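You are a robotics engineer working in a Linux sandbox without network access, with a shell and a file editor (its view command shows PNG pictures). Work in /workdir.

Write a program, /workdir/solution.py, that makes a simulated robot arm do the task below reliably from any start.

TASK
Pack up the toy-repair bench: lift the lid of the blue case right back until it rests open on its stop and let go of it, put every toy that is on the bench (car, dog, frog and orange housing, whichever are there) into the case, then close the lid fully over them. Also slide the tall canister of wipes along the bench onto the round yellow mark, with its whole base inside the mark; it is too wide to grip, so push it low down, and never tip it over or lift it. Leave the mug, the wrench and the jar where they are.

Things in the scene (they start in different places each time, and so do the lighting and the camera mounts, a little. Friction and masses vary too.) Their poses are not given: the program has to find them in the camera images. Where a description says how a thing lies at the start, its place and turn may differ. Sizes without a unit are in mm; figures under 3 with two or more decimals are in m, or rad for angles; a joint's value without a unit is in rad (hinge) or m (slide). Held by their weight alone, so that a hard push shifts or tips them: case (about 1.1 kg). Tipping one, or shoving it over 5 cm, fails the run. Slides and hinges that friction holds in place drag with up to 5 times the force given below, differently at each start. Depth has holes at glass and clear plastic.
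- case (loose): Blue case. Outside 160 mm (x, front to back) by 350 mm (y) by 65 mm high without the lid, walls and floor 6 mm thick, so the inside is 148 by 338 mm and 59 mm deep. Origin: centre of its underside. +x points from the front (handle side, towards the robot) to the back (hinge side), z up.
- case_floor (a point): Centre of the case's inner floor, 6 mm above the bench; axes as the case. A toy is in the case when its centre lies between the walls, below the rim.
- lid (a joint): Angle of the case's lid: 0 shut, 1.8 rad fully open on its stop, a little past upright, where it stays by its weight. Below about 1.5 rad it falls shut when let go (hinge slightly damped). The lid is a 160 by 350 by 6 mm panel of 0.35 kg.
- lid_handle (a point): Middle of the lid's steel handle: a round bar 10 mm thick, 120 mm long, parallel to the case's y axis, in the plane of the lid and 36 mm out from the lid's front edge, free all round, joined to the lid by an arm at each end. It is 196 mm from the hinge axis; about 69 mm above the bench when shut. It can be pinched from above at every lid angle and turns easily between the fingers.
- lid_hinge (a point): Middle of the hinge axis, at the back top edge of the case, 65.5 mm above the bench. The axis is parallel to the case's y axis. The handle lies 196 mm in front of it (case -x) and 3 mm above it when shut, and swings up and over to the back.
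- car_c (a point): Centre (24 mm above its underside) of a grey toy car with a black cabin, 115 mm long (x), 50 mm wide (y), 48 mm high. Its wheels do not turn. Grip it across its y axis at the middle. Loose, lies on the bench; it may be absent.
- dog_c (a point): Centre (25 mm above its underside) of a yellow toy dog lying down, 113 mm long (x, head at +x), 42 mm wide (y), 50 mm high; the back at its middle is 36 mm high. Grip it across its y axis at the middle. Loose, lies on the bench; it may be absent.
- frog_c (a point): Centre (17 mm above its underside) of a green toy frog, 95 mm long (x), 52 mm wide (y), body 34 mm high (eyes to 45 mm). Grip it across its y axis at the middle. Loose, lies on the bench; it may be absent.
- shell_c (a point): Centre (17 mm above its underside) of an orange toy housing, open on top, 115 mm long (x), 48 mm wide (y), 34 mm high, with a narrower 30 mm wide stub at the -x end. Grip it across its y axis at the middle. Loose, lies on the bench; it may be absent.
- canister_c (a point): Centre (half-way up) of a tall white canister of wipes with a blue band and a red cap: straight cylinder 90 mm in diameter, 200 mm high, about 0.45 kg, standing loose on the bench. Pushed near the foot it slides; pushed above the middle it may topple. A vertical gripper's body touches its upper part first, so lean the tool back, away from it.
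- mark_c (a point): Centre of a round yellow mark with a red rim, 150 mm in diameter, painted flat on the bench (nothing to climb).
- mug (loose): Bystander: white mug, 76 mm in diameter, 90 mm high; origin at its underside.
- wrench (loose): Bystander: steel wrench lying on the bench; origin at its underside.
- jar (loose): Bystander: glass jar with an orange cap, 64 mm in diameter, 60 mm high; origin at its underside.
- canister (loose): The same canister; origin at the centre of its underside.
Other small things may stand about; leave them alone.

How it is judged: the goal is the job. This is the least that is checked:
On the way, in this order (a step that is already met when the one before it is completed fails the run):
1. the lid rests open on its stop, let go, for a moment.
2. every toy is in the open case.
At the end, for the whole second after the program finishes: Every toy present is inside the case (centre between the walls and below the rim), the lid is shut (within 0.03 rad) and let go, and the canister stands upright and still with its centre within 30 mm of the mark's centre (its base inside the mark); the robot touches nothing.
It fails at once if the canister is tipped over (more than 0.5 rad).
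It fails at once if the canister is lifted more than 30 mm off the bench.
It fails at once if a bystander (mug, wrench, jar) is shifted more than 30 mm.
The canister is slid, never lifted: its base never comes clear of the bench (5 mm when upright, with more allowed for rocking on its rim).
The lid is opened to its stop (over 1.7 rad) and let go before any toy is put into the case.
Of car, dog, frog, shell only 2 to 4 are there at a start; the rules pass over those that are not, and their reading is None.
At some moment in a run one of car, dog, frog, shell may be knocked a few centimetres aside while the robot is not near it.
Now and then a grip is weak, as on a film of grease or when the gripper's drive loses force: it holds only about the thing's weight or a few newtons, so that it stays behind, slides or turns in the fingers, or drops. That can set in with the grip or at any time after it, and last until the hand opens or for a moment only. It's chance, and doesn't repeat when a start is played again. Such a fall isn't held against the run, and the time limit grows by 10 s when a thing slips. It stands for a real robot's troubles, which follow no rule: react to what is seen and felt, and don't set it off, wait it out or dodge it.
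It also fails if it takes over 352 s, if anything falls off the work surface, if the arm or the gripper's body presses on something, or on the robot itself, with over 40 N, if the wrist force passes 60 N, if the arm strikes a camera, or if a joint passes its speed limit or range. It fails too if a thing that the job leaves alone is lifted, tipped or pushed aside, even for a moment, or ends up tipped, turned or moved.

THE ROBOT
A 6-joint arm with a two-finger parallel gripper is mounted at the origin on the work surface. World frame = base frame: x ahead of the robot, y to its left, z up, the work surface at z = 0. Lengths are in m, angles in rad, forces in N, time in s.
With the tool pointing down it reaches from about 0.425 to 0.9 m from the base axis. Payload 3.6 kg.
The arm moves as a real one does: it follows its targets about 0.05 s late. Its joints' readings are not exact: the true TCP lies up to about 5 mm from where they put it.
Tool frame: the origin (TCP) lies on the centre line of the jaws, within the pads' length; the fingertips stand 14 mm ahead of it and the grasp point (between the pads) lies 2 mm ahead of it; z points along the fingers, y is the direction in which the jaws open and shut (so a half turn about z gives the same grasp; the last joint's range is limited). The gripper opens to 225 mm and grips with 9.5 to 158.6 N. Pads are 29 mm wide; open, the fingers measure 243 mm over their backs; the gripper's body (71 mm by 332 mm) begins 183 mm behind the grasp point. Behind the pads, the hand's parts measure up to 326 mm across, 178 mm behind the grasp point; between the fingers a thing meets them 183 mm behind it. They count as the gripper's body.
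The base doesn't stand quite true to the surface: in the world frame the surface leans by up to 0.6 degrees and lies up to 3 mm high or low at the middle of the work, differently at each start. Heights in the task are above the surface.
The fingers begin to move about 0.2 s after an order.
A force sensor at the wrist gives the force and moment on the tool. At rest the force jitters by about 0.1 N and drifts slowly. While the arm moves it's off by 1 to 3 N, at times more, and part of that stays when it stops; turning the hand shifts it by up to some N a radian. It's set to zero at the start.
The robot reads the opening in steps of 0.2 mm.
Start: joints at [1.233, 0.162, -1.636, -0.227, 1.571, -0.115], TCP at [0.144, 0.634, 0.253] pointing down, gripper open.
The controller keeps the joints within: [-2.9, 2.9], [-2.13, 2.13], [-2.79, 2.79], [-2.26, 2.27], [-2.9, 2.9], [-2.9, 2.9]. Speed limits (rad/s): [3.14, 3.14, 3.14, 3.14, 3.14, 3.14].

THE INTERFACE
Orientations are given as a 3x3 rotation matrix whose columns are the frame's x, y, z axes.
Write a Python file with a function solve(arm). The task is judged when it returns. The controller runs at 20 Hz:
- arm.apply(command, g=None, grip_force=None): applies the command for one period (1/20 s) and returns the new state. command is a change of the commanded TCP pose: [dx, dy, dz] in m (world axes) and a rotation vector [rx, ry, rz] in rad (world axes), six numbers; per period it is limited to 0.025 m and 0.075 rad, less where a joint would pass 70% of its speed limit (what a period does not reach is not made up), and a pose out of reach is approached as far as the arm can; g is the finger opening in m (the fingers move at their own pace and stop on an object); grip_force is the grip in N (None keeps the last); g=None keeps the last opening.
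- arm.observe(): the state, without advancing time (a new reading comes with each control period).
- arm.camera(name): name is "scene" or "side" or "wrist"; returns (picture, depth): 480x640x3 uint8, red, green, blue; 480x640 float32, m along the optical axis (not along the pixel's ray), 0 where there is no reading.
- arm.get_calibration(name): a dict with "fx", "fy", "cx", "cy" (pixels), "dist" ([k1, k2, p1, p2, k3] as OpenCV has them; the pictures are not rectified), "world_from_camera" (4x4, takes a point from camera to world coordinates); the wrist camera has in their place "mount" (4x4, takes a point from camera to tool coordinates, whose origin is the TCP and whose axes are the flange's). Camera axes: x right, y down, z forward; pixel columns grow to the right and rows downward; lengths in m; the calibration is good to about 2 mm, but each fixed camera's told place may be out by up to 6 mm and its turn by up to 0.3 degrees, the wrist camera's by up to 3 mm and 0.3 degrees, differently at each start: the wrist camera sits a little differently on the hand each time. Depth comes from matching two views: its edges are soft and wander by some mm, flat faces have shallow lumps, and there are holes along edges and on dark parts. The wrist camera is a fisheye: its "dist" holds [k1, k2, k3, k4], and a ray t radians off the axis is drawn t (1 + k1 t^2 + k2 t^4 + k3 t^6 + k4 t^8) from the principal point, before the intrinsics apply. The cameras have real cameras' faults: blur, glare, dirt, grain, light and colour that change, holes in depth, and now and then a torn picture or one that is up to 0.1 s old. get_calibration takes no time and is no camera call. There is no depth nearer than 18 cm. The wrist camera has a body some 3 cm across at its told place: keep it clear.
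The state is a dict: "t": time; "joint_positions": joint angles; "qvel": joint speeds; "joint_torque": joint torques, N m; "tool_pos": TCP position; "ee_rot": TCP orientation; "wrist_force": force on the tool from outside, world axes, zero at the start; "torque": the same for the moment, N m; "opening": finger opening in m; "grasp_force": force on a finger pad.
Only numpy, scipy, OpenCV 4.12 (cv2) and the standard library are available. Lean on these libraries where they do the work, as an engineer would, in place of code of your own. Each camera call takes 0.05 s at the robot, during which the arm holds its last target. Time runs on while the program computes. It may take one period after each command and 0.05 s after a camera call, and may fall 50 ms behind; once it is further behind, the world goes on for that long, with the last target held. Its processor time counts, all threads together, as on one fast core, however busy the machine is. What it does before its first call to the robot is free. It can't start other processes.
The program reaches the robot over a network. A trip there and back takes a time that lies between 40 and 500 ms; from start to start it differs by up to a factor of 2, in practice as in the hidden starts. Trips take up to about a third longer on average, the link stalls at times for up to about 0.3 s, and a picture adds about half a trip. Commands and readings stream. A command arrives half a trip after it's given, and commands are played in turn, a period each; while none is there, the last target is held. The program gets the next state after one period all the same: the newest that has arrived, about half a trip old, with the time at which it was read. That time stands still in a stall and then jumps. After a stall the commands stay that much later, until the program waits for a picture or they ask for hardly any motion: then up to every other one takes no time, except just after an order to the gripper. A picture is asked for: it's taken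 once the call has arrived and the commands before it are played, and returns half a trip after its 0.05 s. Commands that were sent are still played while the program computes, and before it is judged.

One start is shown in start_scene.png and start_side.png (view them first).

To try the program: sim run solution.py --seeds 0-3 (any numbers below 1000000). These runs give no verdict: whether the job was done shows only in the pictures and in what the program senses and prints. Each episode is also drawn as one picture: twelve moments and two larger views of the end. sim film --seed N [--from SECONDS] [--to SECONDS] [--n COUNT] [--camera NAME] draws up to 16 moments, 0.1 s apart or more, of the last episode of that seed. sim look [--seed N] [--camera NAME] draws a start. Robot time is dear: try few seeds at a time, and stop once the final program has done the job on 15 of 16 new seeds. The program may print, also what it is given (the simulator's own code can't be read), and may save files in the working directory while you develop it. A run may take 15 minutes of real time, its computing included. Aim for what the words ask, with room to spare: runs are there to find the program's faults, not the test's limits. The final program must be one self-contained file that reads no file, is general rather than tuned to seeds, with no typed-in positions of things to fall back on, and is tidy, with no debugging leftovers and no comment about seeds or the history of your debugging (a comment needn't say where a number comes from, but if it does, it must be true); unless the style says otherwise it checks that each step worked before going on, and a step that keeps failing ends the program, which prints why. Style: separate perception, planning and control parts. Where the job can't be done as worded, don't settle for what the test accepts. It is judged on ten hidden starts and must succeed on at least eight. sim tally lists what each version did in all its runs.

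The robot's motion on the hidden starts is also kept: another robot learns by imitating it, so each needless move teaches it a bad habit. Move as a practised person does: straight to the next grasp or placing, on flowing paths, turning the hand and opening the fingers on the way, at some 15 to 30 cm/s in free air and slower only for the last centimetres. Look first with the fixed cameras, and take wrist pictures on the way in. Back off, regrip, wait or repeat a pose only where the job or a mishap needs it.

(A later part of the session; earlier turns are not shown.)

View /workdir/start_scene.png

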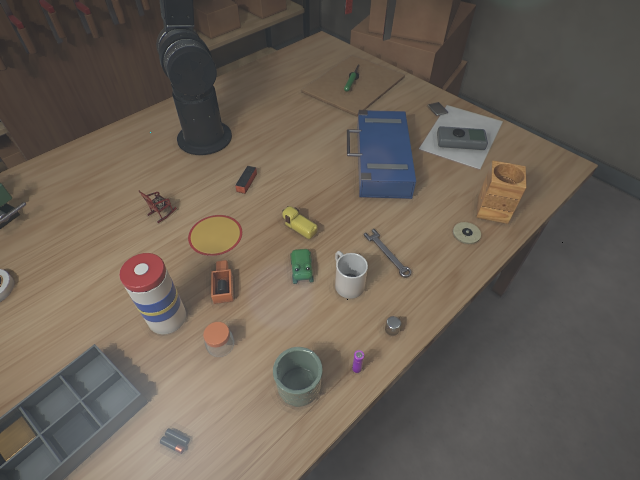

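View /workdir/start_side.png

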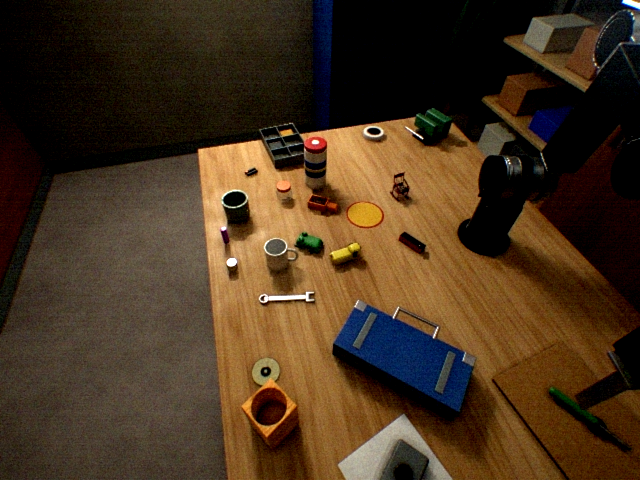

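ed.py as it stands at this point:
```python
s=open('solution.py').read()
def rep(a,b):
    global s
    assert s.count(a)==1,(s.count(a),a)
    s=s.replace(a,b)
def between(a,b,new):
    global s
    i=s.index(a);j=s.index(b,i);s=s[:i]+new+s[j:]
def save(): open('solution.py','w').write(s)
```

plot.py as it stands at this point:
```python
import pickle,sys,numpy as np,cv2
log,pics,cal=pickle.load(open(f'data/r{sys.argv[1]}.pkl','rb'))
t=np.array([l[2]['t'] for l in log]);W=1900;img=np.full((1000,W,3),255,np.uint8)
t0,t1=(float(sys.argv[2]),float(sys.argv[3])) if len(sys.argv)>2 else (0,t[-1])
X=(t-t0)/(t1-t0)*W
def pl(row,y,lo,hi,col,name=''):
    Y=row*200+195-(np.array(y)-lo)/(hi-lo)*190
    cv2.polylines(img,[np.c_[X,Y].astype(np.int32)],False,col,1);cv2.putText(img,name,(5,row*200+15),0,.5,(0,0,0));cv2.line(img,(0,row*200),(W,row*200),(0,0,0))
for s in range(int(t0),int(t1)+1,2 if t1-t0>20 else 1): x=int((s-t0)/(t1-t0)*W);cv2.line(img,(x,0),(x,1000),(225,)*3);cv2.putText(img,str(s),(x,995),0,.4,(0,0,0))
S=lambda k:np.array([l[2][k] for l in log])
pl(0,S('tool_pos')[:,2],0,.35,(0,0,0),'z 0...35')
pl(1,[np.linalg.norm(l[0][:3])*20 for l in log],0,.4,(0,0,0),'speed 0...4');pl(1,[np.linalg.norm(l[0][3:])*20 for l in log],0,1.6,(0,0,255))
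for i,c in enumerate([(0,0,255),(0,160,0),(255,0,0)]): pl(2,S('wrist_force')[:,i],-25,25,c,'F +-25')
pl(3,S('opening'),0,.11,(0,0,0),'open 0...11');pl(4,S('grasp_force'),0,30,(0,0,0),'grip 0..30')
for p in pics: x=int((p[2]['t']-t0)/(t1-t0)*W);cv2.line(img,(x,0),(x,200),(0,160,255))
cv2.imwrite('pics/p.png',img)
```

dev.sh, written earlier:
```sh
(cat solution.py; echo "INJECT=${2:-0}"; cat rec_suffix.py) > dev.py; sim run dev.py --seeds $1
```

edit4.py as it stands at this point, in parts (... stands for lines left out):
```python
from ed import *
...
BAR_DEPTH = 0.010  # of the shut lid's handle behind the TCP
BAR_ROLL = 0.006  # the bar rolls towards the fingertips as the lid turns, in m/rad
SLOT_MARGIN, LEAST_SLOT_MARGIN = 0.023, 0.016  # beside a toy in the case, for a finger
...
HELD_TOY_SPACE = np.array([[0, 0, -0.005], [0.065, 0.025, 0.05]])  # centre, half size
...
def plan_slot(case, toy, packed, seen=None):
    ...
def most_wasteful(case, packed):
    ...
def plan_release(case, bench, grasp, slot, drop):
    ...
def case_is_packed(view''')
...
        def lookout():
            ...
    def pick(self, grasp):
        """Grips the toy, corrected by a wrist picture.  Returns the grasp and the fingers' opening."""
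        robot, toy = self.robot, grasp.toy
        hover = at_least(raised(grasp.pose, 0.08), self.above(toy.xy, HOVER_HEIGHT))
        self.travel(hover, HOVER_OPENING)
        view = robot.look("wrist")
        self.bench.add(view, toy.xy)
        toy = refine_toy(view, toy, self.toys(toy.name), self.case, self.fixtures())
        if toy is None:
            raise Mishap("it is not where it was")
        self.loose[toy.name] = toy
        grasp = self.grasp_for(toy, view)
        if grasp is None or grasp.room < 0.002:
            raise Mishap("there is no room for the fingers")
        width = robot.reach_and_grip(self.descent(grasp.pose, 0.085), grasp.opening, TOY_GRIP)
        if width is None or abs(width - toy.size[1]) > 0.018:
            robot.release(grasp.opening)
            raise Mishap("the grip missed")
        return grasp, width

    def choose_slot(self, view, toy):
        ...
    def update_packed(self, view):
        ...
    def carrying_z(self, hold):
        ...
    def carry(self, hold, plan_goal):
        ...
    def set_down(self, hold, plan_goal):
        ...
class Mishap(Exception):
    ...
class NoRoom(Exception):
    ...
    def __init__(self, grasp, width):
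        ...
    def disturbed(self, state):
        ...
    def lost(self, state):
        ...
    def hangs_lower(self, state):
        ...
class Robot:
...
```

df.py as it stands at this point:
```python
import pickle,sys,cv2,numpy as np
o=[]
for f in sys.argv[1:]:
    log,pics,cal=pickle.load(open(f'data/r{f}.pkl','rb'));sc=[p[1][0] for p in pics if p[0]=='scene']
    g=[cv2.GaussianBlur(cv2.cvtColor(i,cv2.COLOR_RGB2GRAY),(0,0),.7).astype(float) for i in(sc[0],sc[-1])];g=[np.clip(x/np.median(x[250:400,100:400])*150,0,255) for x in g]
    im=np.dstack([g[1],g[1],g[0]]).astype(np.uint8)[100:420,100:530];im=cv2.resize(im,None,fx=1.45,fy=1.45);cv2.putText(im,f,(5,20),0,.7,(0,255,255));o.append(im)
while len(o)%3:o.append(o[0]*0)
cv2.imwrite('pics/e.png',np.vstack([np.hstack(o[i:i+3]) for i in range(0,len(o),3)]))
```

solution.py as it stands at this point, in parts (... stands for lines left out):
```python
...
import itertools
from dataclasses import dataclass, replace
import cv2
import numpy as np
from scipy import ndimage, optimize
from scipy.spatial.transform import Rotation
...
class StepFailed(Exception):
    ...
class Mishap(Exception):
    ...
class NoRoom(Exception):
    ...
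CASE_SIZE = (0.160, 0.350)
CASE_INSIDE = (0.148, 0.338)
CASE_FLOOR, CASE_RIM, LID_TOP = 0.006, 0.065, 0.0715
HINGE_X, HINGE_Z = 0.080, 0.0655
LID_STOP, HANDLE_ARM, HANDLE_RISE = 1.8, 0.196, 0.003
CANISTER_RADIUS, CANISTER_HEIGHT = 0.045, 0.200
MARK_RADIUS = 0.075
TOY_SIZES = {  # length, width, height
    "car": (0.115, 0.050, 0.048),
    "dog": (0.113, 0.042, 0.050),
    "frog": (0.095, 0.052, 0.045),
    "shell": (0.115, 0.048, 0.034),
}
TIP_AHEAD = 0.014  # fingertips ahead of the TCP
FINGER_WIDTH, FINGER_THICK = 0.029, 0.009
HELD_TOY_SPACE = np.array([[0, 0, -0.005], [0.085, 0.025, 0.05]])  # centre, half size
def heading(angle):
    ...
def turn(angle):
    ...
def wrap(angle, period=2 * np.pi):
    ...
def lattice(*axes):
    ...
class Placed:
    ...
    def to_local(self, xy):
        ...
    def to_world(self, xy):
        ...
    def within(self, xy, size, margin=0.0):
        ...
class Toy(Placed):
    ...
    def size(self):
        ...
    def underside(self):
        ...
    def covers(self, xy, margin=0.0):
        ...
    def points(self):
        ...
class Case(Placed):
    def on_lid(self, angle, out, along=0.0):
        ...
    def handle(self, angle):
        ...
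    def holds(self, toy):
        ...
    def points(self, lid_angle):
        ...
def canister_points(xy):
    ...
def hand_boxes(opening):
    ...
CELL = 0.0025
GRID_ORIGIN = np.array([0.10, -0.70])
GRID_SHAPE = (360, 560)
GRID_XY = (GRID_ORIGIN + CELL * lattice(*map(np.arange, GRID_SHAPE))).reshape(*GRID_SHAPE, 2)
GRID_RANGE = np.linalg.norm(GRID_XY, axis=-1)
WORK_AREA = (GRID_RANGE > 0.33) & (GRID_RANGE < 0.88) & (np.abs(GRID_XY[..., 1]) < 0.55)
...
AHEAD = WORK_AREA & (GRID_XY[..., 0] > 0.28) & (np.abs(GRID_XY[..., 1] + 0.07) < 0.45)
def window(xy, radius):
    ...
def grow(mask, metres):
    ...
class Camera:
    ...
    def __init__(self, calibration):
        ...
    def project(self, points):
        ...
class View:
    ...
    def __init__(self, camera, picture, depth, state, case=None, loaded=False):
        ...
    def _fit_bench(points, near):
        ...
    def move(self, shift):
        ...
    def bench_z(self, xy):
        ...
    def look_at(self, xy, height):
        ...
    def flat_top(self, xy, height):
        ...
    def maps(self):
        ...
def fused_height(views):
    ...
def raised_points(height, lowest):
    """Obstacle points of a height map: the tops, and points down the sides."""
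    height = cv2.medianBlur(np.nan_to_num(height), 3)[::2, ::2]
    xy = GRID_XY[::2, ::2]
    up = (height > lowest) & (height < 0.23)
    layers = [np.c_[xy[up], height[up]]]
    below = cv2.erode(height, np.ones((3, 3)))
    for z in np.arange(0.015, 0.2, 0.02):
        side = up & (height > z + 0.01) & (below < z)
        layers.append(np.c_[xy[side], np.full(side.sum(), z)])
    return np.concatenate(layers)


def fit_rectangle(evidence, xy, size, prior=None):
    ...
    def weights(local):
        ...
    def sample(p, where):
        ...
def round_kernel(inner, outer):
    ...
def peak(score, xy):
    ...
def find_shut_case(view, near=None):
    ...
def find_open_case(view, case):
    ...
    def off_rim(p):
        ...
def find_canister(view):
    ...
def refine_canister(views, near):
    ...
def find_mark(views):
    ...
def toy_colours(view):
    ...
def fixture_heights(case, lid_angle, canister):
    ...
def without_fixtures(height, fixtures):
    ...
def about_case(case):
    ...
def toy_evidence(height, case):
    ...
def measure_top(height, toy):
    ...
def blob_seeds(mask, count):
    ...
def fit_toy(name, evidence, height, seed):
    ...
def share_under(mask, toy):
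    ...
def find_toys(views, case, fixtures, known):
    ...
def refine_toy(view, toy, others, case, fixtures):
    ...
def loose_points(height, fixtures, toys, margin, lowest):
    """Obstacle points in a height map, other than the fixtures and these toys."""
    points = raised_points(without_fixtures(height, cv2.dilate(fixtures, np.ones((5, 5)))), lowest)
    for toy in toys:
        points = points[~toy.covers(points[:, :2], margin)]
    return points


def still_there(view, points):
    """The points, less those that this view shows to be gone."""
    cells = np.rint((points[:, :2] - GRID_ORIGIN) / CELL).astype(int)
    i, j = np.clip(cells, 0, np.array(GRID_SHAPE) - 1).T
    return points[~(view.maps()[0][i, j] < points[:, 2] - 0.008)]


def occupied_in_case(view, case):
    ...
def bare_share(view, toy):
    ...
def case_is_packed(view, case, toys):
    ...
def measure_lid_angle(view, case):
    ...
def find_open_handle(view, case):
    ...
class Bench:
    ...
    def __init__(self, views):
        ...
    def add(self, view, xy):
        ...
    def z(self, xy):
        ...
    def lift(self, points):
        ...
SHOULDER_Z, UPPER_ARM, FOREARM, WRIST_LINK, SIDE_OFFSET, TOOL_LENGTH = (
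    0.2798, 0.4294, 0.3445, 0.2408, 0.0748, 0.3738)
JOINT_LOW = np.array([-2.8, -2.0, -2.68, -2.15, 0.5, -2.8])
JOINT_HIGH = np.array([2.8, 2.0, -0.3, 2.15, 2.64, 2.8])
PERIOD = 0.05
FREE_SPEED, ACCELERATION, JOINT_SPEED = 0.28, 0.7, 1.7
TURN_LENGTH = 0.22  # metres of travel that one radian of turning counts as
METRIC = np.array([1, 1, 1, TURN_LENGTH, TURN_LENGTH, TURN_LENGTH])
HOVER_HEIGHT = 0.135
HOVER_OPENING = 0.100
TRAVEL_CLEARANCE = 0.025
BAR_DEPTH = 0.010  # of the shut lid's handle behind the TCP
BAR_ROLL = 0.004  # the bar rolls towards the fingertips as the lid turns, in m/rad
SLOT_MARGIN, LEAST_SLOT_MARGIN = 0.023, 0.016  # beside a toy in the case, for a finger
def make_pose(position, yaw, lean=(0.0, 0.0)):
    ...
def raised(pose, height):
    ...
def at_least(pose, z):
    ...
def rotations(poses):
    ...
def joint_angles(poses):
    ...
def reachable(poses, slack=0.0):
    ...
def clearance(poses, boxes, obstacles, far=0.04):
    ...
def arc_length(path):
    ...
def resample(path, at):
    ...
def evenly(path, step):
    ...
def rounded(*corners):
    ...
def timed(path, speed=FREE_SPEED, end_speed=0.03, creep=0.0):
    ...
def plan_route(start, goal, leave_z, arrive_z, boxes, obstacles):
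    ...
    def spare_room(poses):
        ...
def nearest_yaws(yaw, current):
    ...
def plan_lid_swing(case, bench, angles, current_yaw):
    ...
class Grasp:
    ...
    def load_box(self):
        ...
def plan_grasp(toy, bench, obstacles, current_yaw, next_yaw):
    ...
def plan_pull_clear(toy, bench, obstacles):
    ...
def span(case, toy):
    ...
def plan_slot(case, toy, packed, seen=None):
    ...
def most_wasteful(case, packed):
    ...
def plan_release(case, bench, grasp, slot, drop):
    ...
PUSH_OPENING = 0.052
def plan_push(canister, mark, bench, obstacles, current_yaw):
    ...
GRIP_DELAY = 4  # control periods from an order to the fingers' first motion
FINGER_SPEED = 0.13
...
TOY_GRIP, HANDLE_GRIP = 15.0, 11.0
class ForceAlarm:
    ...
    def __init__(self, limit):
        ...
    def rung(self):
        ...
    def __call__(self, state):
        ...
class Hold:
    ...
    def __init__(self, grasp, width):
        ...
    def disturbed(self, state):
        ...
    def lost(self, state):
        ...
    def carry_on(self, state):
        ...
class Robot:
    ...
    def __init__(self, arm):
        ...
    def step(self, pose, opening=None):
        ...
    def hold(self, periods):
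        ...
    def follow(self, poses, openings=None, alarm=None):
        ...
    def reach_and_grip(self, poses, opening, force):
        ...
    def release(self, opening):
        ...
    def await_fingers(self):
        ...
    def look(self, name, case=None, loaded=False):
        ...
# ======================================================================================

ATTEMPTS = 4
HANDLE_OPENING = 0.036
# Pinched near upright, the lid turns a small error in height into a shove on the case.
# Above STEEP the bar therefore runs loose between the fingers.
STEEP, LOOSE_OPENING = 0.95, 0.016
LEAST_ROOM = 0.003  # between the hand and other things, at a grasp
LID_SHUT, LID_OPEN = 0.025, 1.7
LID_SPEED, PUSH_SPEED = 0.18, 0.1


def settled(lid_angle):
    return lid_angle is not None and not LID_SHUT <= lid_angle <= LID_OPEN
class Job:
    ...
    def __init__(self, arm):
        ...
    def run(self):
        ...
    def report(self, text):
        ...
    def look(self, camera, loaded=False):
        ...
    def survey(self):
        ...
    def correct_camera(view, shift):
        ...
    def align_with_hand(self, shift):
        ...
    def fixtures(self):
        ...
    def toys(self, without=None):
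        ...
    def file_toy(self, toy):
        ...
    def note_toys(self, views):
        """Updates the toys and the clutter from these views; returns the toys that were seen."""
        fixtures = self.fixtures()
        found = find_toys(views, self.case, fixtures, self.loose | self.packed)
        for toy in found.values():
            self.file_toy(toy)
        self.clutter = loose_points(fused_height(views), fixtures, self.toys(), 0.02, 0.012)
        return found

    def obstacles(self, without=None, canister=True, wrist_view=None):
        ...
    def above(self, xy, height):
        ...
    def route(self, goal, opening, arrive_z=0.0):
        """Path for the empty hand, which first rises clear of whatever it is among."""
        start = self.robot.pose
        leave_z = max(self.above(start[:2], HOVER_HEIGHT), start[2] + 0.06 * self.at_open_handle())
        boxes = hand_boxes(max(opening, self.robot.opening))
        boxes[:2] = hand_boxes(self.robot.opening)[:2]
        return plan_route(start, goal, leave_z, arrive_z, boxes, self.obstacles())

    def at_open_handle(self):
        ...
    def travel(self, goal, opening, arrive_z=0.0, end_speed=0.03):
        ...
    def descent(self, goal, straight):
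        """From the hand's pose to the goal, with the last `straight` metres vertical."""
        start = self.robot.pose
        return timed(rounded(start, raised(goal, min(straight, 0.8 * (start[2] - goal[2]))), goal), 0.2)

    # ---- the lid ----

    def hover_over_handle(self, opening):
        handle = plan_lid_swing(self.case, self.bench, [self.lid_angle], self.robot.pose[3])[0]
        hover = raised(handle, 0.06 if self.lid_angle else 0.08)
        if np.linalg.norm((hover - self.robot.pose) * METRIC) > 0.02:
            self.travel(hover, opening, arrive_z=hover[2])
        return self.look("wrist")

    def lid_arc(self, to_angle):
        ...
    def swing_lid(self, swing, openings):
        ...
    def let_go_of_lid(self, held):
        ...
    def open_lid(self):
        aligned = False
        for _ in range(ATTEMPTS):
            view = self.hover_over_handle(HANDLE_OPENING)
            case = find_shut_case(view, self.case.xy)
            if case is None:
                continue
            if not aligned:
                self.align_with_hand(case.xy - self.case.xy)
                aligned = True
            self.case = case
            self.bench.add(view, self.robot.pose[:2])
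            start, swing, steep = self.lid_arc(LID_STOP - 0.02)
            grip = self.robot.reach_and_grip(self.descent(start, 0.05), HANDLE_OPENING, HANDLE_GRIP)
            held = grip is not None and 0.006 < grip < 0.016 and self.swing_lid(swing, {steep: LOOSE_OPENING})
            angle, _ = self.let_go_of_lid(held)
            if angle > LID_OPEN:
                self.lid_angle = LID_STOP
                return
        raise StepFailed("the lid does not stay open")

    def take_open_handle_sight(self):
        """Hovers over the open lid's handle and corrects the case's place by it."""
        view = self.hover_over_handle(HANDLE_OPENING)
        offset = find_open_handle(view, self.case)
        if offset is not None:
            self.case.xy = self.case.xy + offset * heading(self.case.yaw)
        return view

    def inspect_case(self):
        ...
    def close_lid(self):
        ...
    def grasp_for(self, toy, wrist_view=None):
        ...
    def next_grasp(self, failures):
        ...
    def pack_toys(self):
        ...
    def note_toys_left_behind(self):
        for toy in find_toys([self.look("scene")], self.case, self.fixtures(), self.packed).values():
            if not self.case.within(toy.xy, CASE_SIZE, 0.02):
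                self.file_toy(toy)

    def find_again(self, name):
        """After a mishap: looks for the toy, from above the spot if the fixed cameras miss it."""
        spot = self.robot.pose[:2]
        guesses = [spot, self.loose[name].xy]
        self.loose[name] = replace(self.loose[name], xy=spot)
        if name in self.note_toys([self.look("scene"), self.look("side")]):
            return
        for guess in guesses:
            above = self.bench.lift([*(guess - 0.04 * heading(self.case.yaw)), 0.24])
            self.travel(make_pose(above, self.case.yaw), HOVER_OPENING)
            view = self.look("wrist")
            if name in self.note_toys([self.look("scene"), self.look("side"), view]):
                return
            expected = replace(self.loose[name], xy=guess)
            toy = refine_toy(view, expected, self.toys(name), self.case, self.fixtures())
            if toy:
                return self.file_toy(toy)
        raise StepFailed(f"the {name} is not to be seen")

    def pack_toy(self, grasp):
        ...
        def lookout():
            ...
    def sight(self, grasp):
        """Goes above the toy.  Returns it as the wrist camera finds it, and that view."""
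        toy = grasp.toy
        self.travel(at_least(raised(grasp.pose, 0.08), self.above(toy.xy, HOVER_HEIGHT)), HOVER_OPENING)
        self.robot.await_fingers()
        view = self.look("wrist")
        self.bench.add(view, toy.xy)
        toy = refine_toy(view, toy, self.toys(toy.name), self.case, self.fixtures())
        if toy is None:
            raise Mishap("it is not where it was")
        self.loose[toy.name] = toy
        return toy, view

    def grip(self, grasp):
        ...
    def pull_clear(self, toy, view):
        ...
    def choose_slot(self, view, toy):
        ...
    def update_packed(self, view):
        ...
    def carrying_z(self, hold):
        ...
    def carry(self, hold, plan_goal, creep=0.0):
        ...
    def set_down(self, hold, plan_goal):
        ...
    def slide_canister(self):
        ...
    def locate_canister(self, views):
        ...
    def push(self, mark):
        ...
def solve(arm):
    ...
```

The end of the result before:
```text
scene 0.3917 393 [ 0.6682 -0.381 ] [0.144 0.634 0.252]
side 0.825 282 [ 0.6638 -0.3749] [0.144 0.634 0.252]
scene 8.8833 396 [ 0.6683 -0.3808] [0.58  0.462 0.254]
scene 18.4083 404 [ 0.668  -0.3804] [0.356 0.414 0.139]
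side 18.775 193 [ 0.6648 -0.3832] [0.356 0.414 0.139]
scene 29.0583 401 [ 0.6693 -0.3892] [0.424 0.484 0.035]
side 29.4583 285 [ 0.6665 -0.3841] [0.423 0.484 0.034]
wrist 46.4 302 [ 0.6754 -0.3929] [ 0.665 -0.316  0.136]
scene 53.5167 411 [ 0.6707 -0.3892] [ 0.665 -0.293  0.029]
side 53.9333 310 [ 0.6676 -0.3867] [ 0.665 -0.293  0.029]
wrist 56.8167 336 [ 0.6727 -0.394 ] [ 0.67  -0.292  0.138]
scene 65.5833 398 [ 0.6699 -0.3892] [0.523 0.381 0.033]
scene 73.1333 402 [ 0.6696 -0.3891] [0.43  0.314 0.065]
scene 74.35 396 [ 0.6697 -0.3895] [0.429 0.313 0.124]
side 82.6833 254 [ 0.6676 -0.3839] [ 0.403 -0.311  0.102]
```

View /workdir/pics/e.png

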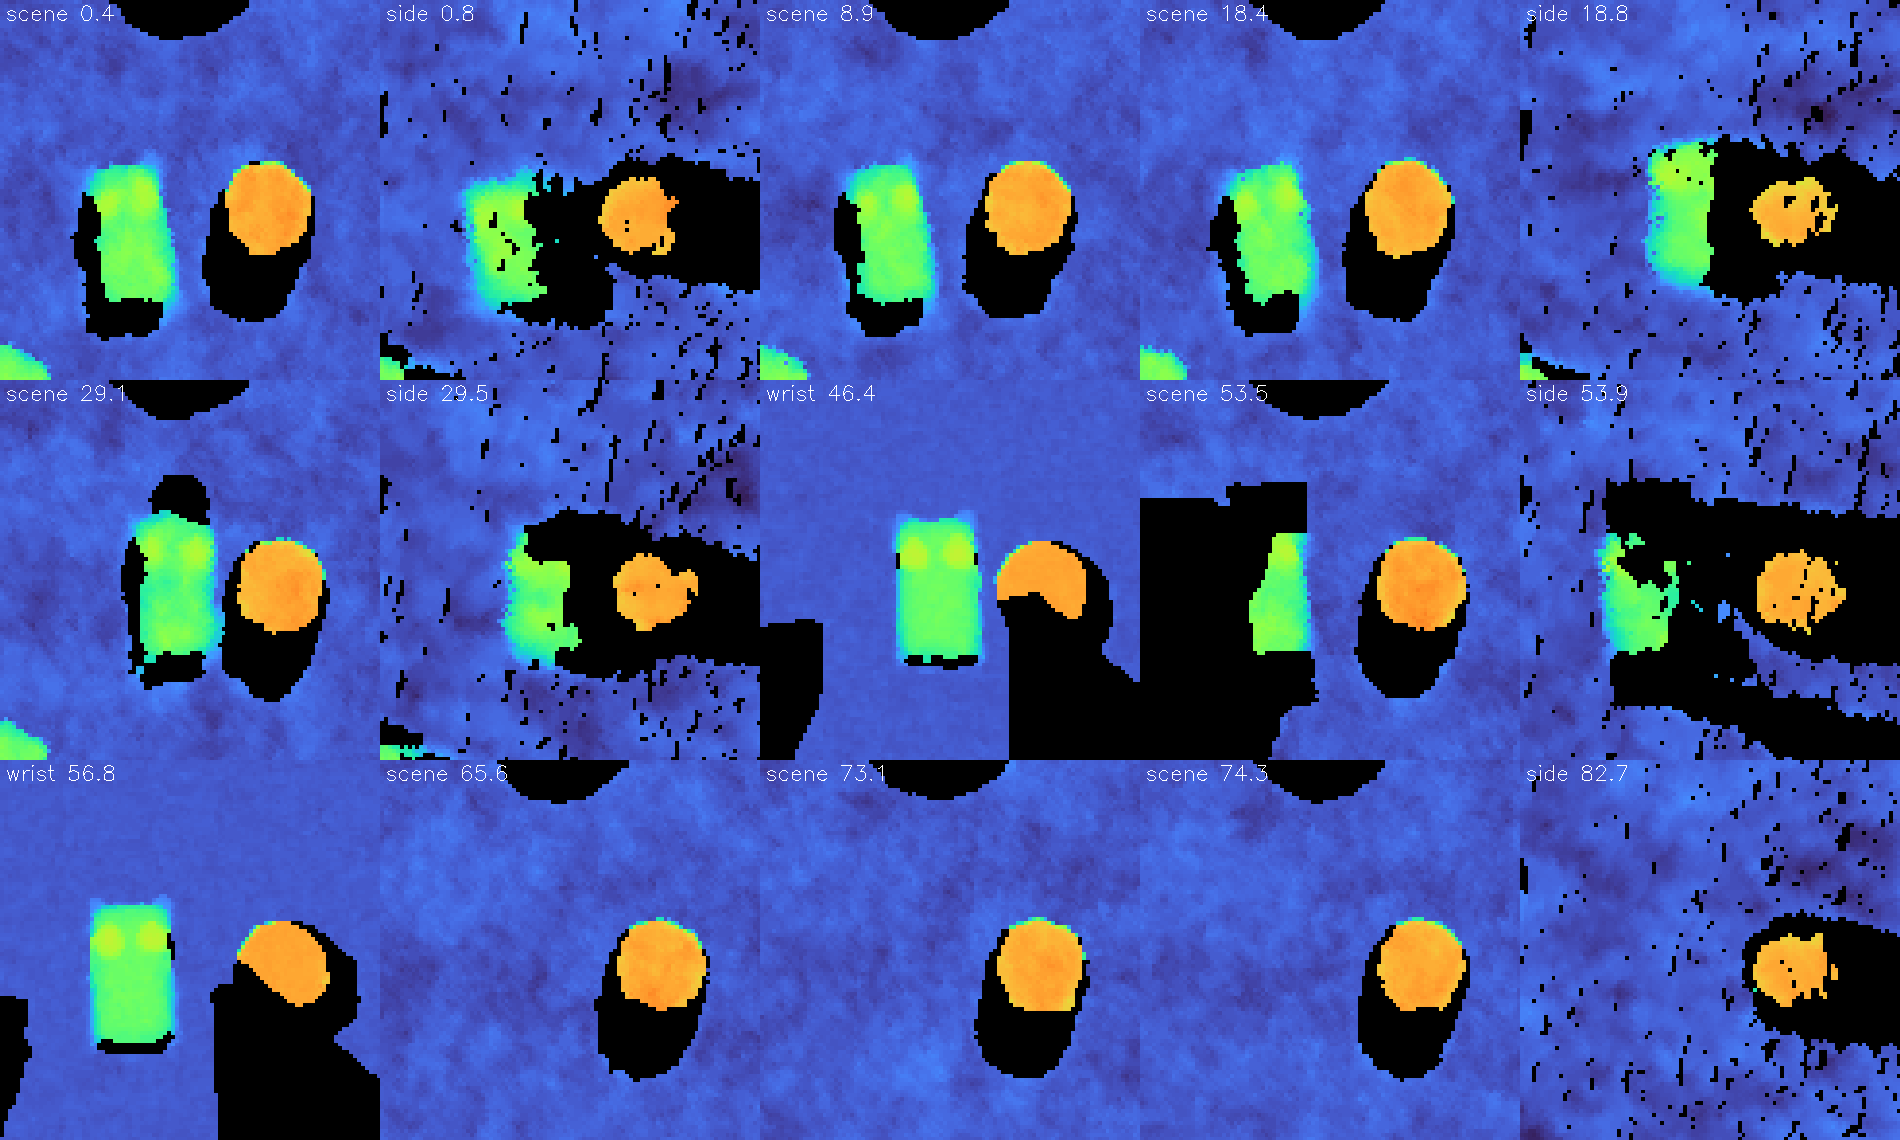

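```bash
cd /workdir; cat > edit12.py <<'E'
from ed import *
between('    points = raised_points(without_fixtures(','    return points\n\n\ndef still','''    height = cv2.medianBlur(np.nan_to_num(without_fixtures(height, cv2.dilate(fixtures, np.ones((5, 5))))), 3)
    for toy in toys:
        part = window(toy.xy, 0.1)
        height[part][toy.covers(GRID_XY[part], margin) & (height[part] < toy.top + 0.005)] = 0
        height[part][toy.covers(GRID_XY[part], -0.003)] = 0
    # Tall things get a berth: a jar's glass has no depth, and is wider than its cap.
    tall = cv2.dilate(np.where(height > 0.055, height, 0), cv2.getStructuringElement(cv2.MORPH_ELLIPSE, (5, 5)))
    return raised_points(np.maximum(height, tall), lowest)
''')
rep('''    return raised_points(np.maximum(height, tall), lowest)
    return points
''','''    return raised_points(np.maximum(height, tall), lowest)
''')
rep('''    height = cv2.medianBlur(np.nan_to_num(height), 3)[::2, ::2]
    xy = GRID_XY[::2, ::2]
''','''    height, xy = height[::2, ::2], GRID_XY[::2, ::2]
''')
rep('''    height = cv2.medianBlur(np.nan_to_num(without_fixtures(height, cv2.dilate(fixtures, np.ones((5, 5))))), 3)
''','''    height = without_fixtures(height, cv2.dilate(fixtures, np.ones((5, 5))))
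    height = cv2.medianBlur(np.nan_to_num(height), 3)
''')
rep('''    tall = cv2.dilate(np.where(height > 0.055, height, 0), cv2.getStructuringElement(cv2.MORPH_ELLIPSE, (5, 5)))
''','''    berth = cv2.getStructuringElement(cv2.MORPH_ELLIPSE, (5, 5))
    tall = cv2.dilate(np.where(height > 0.055, height, 0), berth)
''')
rep('LEAST_ROOM = 0.003','LEAST_ROOM = 0.004')
rep('''        boxes = hand_boxes(max(opening, self.robot.opening))
        boxes[:2] = hand_boxes(self.robot.opening)[:2]
''','''        boxes = np.r_[hand_boxes(opening), hand_boxes(self.robot.opening)[:3]]
''')
rep('''        self.travel(at_least(raised(grasp.pose, 0.08), self.above(toy.xy, HOVER_HEIGHT)), HOVER_OPENING)
''','''        hover = at_least(raised(grasp.pose, 0.08), self.above(toy.xy, HOVER_HEIGHT))
        room = clearance(hover, hand_boxes(HOVER_OPENING), self.obstacles(toy))[0]
        self.travel(hover, HOVER_OPENING if room > 0.015 else grasp.opening)
''')
rep('def hover_over_handle(self, opening):','def hover_over_handle(self):')
rep('self.travel(hover, opening, arrive_z','self.travel(hover, HANDLE_OPENING, arrive_z')
import ed
ed.s=ed.s.replace('hover_over_handle(HANDLE_OPENING)','hover_over_handle()')
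rep('''            if toy:
                return self.file_toy(toy)''','''            if toy:
                self.file_toy(toy)
                return''')
save()
E
python3 edit12.py; bash dev.sh 100-111 | grep -v "cpu pauses\|drawn\|is in the case"; sim tally | tail -2
```

```text
seed 100: ran (44.34 s, 1.17 s of it while the program computed)
  peaks (forces smoothed over 0.04 s; joint_speed as a share of its limit): {'wrist_N': 10.14, 'joint_speed': 0.38}
  printed:
    [  0.6 s] toys on the bench: car, frog
    [  8.8 s] lid at 1.83 rad
    [ 36.8 s] lid at 0.01 rad
    [ 36.8 s] canister 52 mm from the mark's centre
    [ 42.9 s] canister 3 mm from the mark's centre
    [ 42.9 s] the job is done
    rec 1.1943
seed 101: ran (52.04 s, 1.33 s of it while the program computed)
  peaks (forces smoothed over 0.04 s; joint_speed as a share of its limit): {'wrist_N': 9.39, 'joint_speed': 0.37}
  printed:
    [  0.9 s] toys on the bench: dog, shell
    [  9.7 s] lid at 1.81 rad
    [ 41.8 s] lid at 0.00 rad
    [ 41.8 s] canister 255 mm from the mark's centre
    [ 50.5 s] canister 5 mm from the mark's centre
    [ 50.5 s] the job is done
    rec 1.1811
seed 102: ran (72.02 s, 1.59 s of it while the program computed)
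  peaks (forces smoothed over 0.04 s; joint_speed as a share of its limit): {'wrist_N': 7.99, 'joint_speed': 0.41}
  printed:
    [  0.8 s] toys on the bench: car, dog, frog, shell
    [  9.4 s] lid at 1.82 rad
    [ 62.3 s] lid at 0.00 rad
    [ 62.3 s] canister 169 mm from the mark's centre
    [ 70.5 s] canister 6 mm from the mark's centre
    [ 70.5 s] the job is done
    rec 1.1879
seed 103: ran (64.79 s, 1.67 s of it while the program computed)
  peaks (forces smoothed over 0.04 s; joint_speed as a share of its limit): {'wrist_N': 23.78, 'joint_speed': 0.41}
  printed:
    [  0.8 s] toys on the bench: car, frog, shell
    [  9.1 s] lid at 1.85 rad
    [ 15.1 s] shell: it slipped from the fingers
    [ 54.8 s] lid at -0.01 rad
    [ 54.8 s] canister 210 mm from the mark's centre
    [ 63.2 s] canister 8 mm from the mark's centre
    [ 63.2 s] the job is done
    rec 1.1532
seed 104: ran (46.75 s, 1.15 s of it while the program computed)
  peaks (forces smoothed over 0.04 s; joint_speed as a share of its limit): {'wrist_N': 9.98, 'joint_speed': 0.4}
  printed:
    [  0.5 s] toys on the bench: dog, frog
    [  8.6 s] lid at 1.83 rad
    [ 37.5 s] lid at 0.01 rad
    [ 37.5 s] canister 198 mm from the mark's centre
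    [ 45.3 s] canister 4 mm from the mark's centre
    [ 45.3 s] the job is done
    rec 1.1899
seed 105: ran (61.3 s, 1.53 s of it while the program computed)
  peaks (forces smoothed over 0.04 s; joint_speed as a share of its limit): {'wrist_N': 22.02, 'joint_speed': 0.51}
  printed:
    [  0.8 s] toys on the bench: car, dog, frog
    [  9.6 s] lid at 1.89 rad
    [ 51.4 s] lid at 0.00 rad
    [ 51.4 s] canister 252 mm from the mark's centre
    [ 59.8 s] canister 9 mm from the mark's centre
    [ 59.8 s] the job is done
    rec 1.1658
seed 106: ran (47.1 s, 1.09 s of it while the program computed)
  peaks (forces smoothed over 0.04 s; joint_speed as a share of its limit): {'wrist_N': 14.61, 'joint_speed': 0.45}
  printed:
    [  0.6 s] toys on the bench: frog, shell
    [  9.4 s] lid at 1.82 rad
    [ 38.5 s] lid at 0.01 rad
    [ 38.5 s] canister 133 mm from the mark's centre
    [ 45.7 s] canister 4 mm from the mark's centre
    [ 45.7 s] the job is done
    rec 1.1461
seed 107: ran (53.31 s, 1.02 s of it while the program computed)
  peaks (forces smoothed over 0.04 s; joint_speed as a share of its limit): {'wrist_N': 8.28, 'joint_speed': 0.37}
  printed:
    [  0.7 s] toys on the bench: frog, shell
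    [  9.1 s] lid at 1.84 rad
    [ 42.9 s] lid at 0.01 rad
    [ 42.9 s] canister 233 mm from the mark's centre
    [ 51.8 s] canister 6 mm from the mark's centre
    [ 51.8 s] the job is done
    rec 1.1816
seed 108: ran (46.64 s, 1.15 s of it while the program computed)
  peaks (forces smoothed over 0.04 s; joint_speed as a share of its limit): {'wrist_N': 8.36, 'joint_speed': 0.37}
  printed:
    [  0.7 s] toys on the bench: car, shell
    [  8.9 s] lid at 1.85 rad
    [ 38.2 s] lid at 0.00 rad
    [ 38.2 s] canister 85 mm from the mark's centre
    [ 45.1 s] canister 8 mm from the mark's centre
    [ 45.1 s] the job is done
    rec 1.1641
seed 109: ran (76.53 s, 2.02 s of it while the program computed)
  peaks (forces smoothed over 0.04 s; joint_speed as a share of its limit): {'wrist_N': 22.81, 'joint_speed': 0.45}
  printed:
    [  0.7 s] toys on the bench: car, dog, frog, shell
    [  8.6 s] lid at 1.81 rad
    [ 15.0 s] frog: it slipped from the fingers
    [ 66.5 s] lid at 0.00 rad
    [ 66.5 s] canister 203 mm from the mark's centre
    [ 75.0 s] canister 8 mm from the mark's centre
    [ 75.0 s] the job is done
    rec 1.1712
seed 110: ran (77.46 s, 2.38 s of it while the program computed)
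  peaks (forces smoothed over 0.04 s; joint_speed as a share of its limit): {'wrist_N': 20.2, 'joint_speed': 0.42}
  printed:
    [  0.9 s] toys on the bench: car, dog, frog, shell
    [  9.5 s] lid at 1.81 rad
    [ 37.1 s] car: it slipped from the fingers
    [ 69.6 s] lid at 0.01 rad
    [ 69.6 s] canister 94 mm from the mark's centre
    [ 76.0 s] canister 5 mm from the mark's centre
    [ 76.0 s] the job is done
    rec 1.1468
seed 111: ran (61.94 s, 1.3 s of it while the program computed)
  peaks (forces smoothed over 0.04 s; joint_speed as a share of its limit): {'wrist_N': 23.75, 'joint_speed': 0.41}
  printed:
    [  0.8 s] toys on the bench: car, frog, shell
    [  9.1 s] lid at 1.82 rad
    [ 51.9 s] lid at -0.00 rad
    [ 51.9 s] canister 212 mm from the mark's centre
    [ 60.4 s] canister 7 mm from the mark's centre
    [ 60.4 s] the job is done
    rec 1.1712
12 run
version 11, dev.py: 12 runs, on seeds 100-111; peak wrist force 24 N, highest fall 1 mm, largest shift of a thing to be left alone 0 mm
The program as it stands hasn't run.
```

```bash
cd /workdir; cat > ends.py <<'E'
import sys,glob,cv2,numpy as np,re,os
o=[]
for s in range(int(sys.argv[1]),int(sys.argv[2])+1):
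    f=max(glob.glob(f'pics/film_*_{s}.png'),key=os.path.getmtime);im=cv2.imread(f)
    a=cv2.resize(im[725:1095,760:1130],(300,300));b=cv2.resize(im[30:210,30:240],(350,300),interpolation=cv2.INTER_CUBIC)
    t=np.hstack([b,a]);cv2.putText(t,str(s),(5,22),0,.8,(0,255,255),2);o.append(t)
while len(o)%3:o.append(o[0]*0)
cv2.imwrite('pics/e.png',np.vstack([np.hstack(o[i:i+3]) for i in range(0,len(o),3)]))
E
python3 ends.py 100 111; python3 - <<'E'
import pickle,cv2,numpy as np
o=[]
for f in '1.1943 1.1811 1.1879 1.1532 1.1899 1.1658 1.1461 1.1816 1.1641 1.1712 1.1468'.split():
    log,pics,cal=pickle.load(open(f'/workdir/data/r{f}.pkl','rb'))
    p=[p for p in pics if p[0]=='wrist' and p[2]['tool_pos'][2]>.29][-1];o.append(cv2.resize(p[1][0][120:320,240:440,::-1],(320,320)))
    F=np.array([np.linalg.norm(l[2]['wrist_force']) for l in log]);k=F.argmax();print(f,F[k].round(),log[k][2]['t'],round(log[k][2]['opening'],3),log[k][2]['tool_pos'].round(3))
o.append(o[0]*0);cv2.imwrite('/workdir/pics/p1.png',np.vstack([np.hstack(o[:6]),np.hstack(o[6:])]))
E
python3 plot.py 1.1468
```

View /workdir/pics/e.png

View /workdir/pics/p1.png

View /workdir/pics/p.png

```text
1.1943 13.0 5.525 0.012 [0.42  0.118 0.06 ]
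1.1811 12.0 29.2 0.048 [ 0.499 -0.221  0.137]
1.1879 14.0 10.8417 0.1 [0.569 0.273 0.277]
1.1532 23.0 54.3833 0.01 [0.456 0.205 0.064]
1.1899 13.0 21.4583 0.1 [ 0.605 -0.101  0.135]
1.1658 22.0 50.8583 0.01 [0.523 0.101 0.074]
1.1461 14.0 3.825 0.036 [0.45  0.125 0.154]
1.1816 11.0 5.8417 0.009 [0.454 0.281 0.058]
1.1641 10.0 9.7917 0.091 [0.596 0.394 0.31 ]
1.1712 15.0 20.5917 0.052 [0.456 0.221 0.138]
1.1468 16.0 52.5333 0.1 [ 0.614 -0.028  0.138]
```

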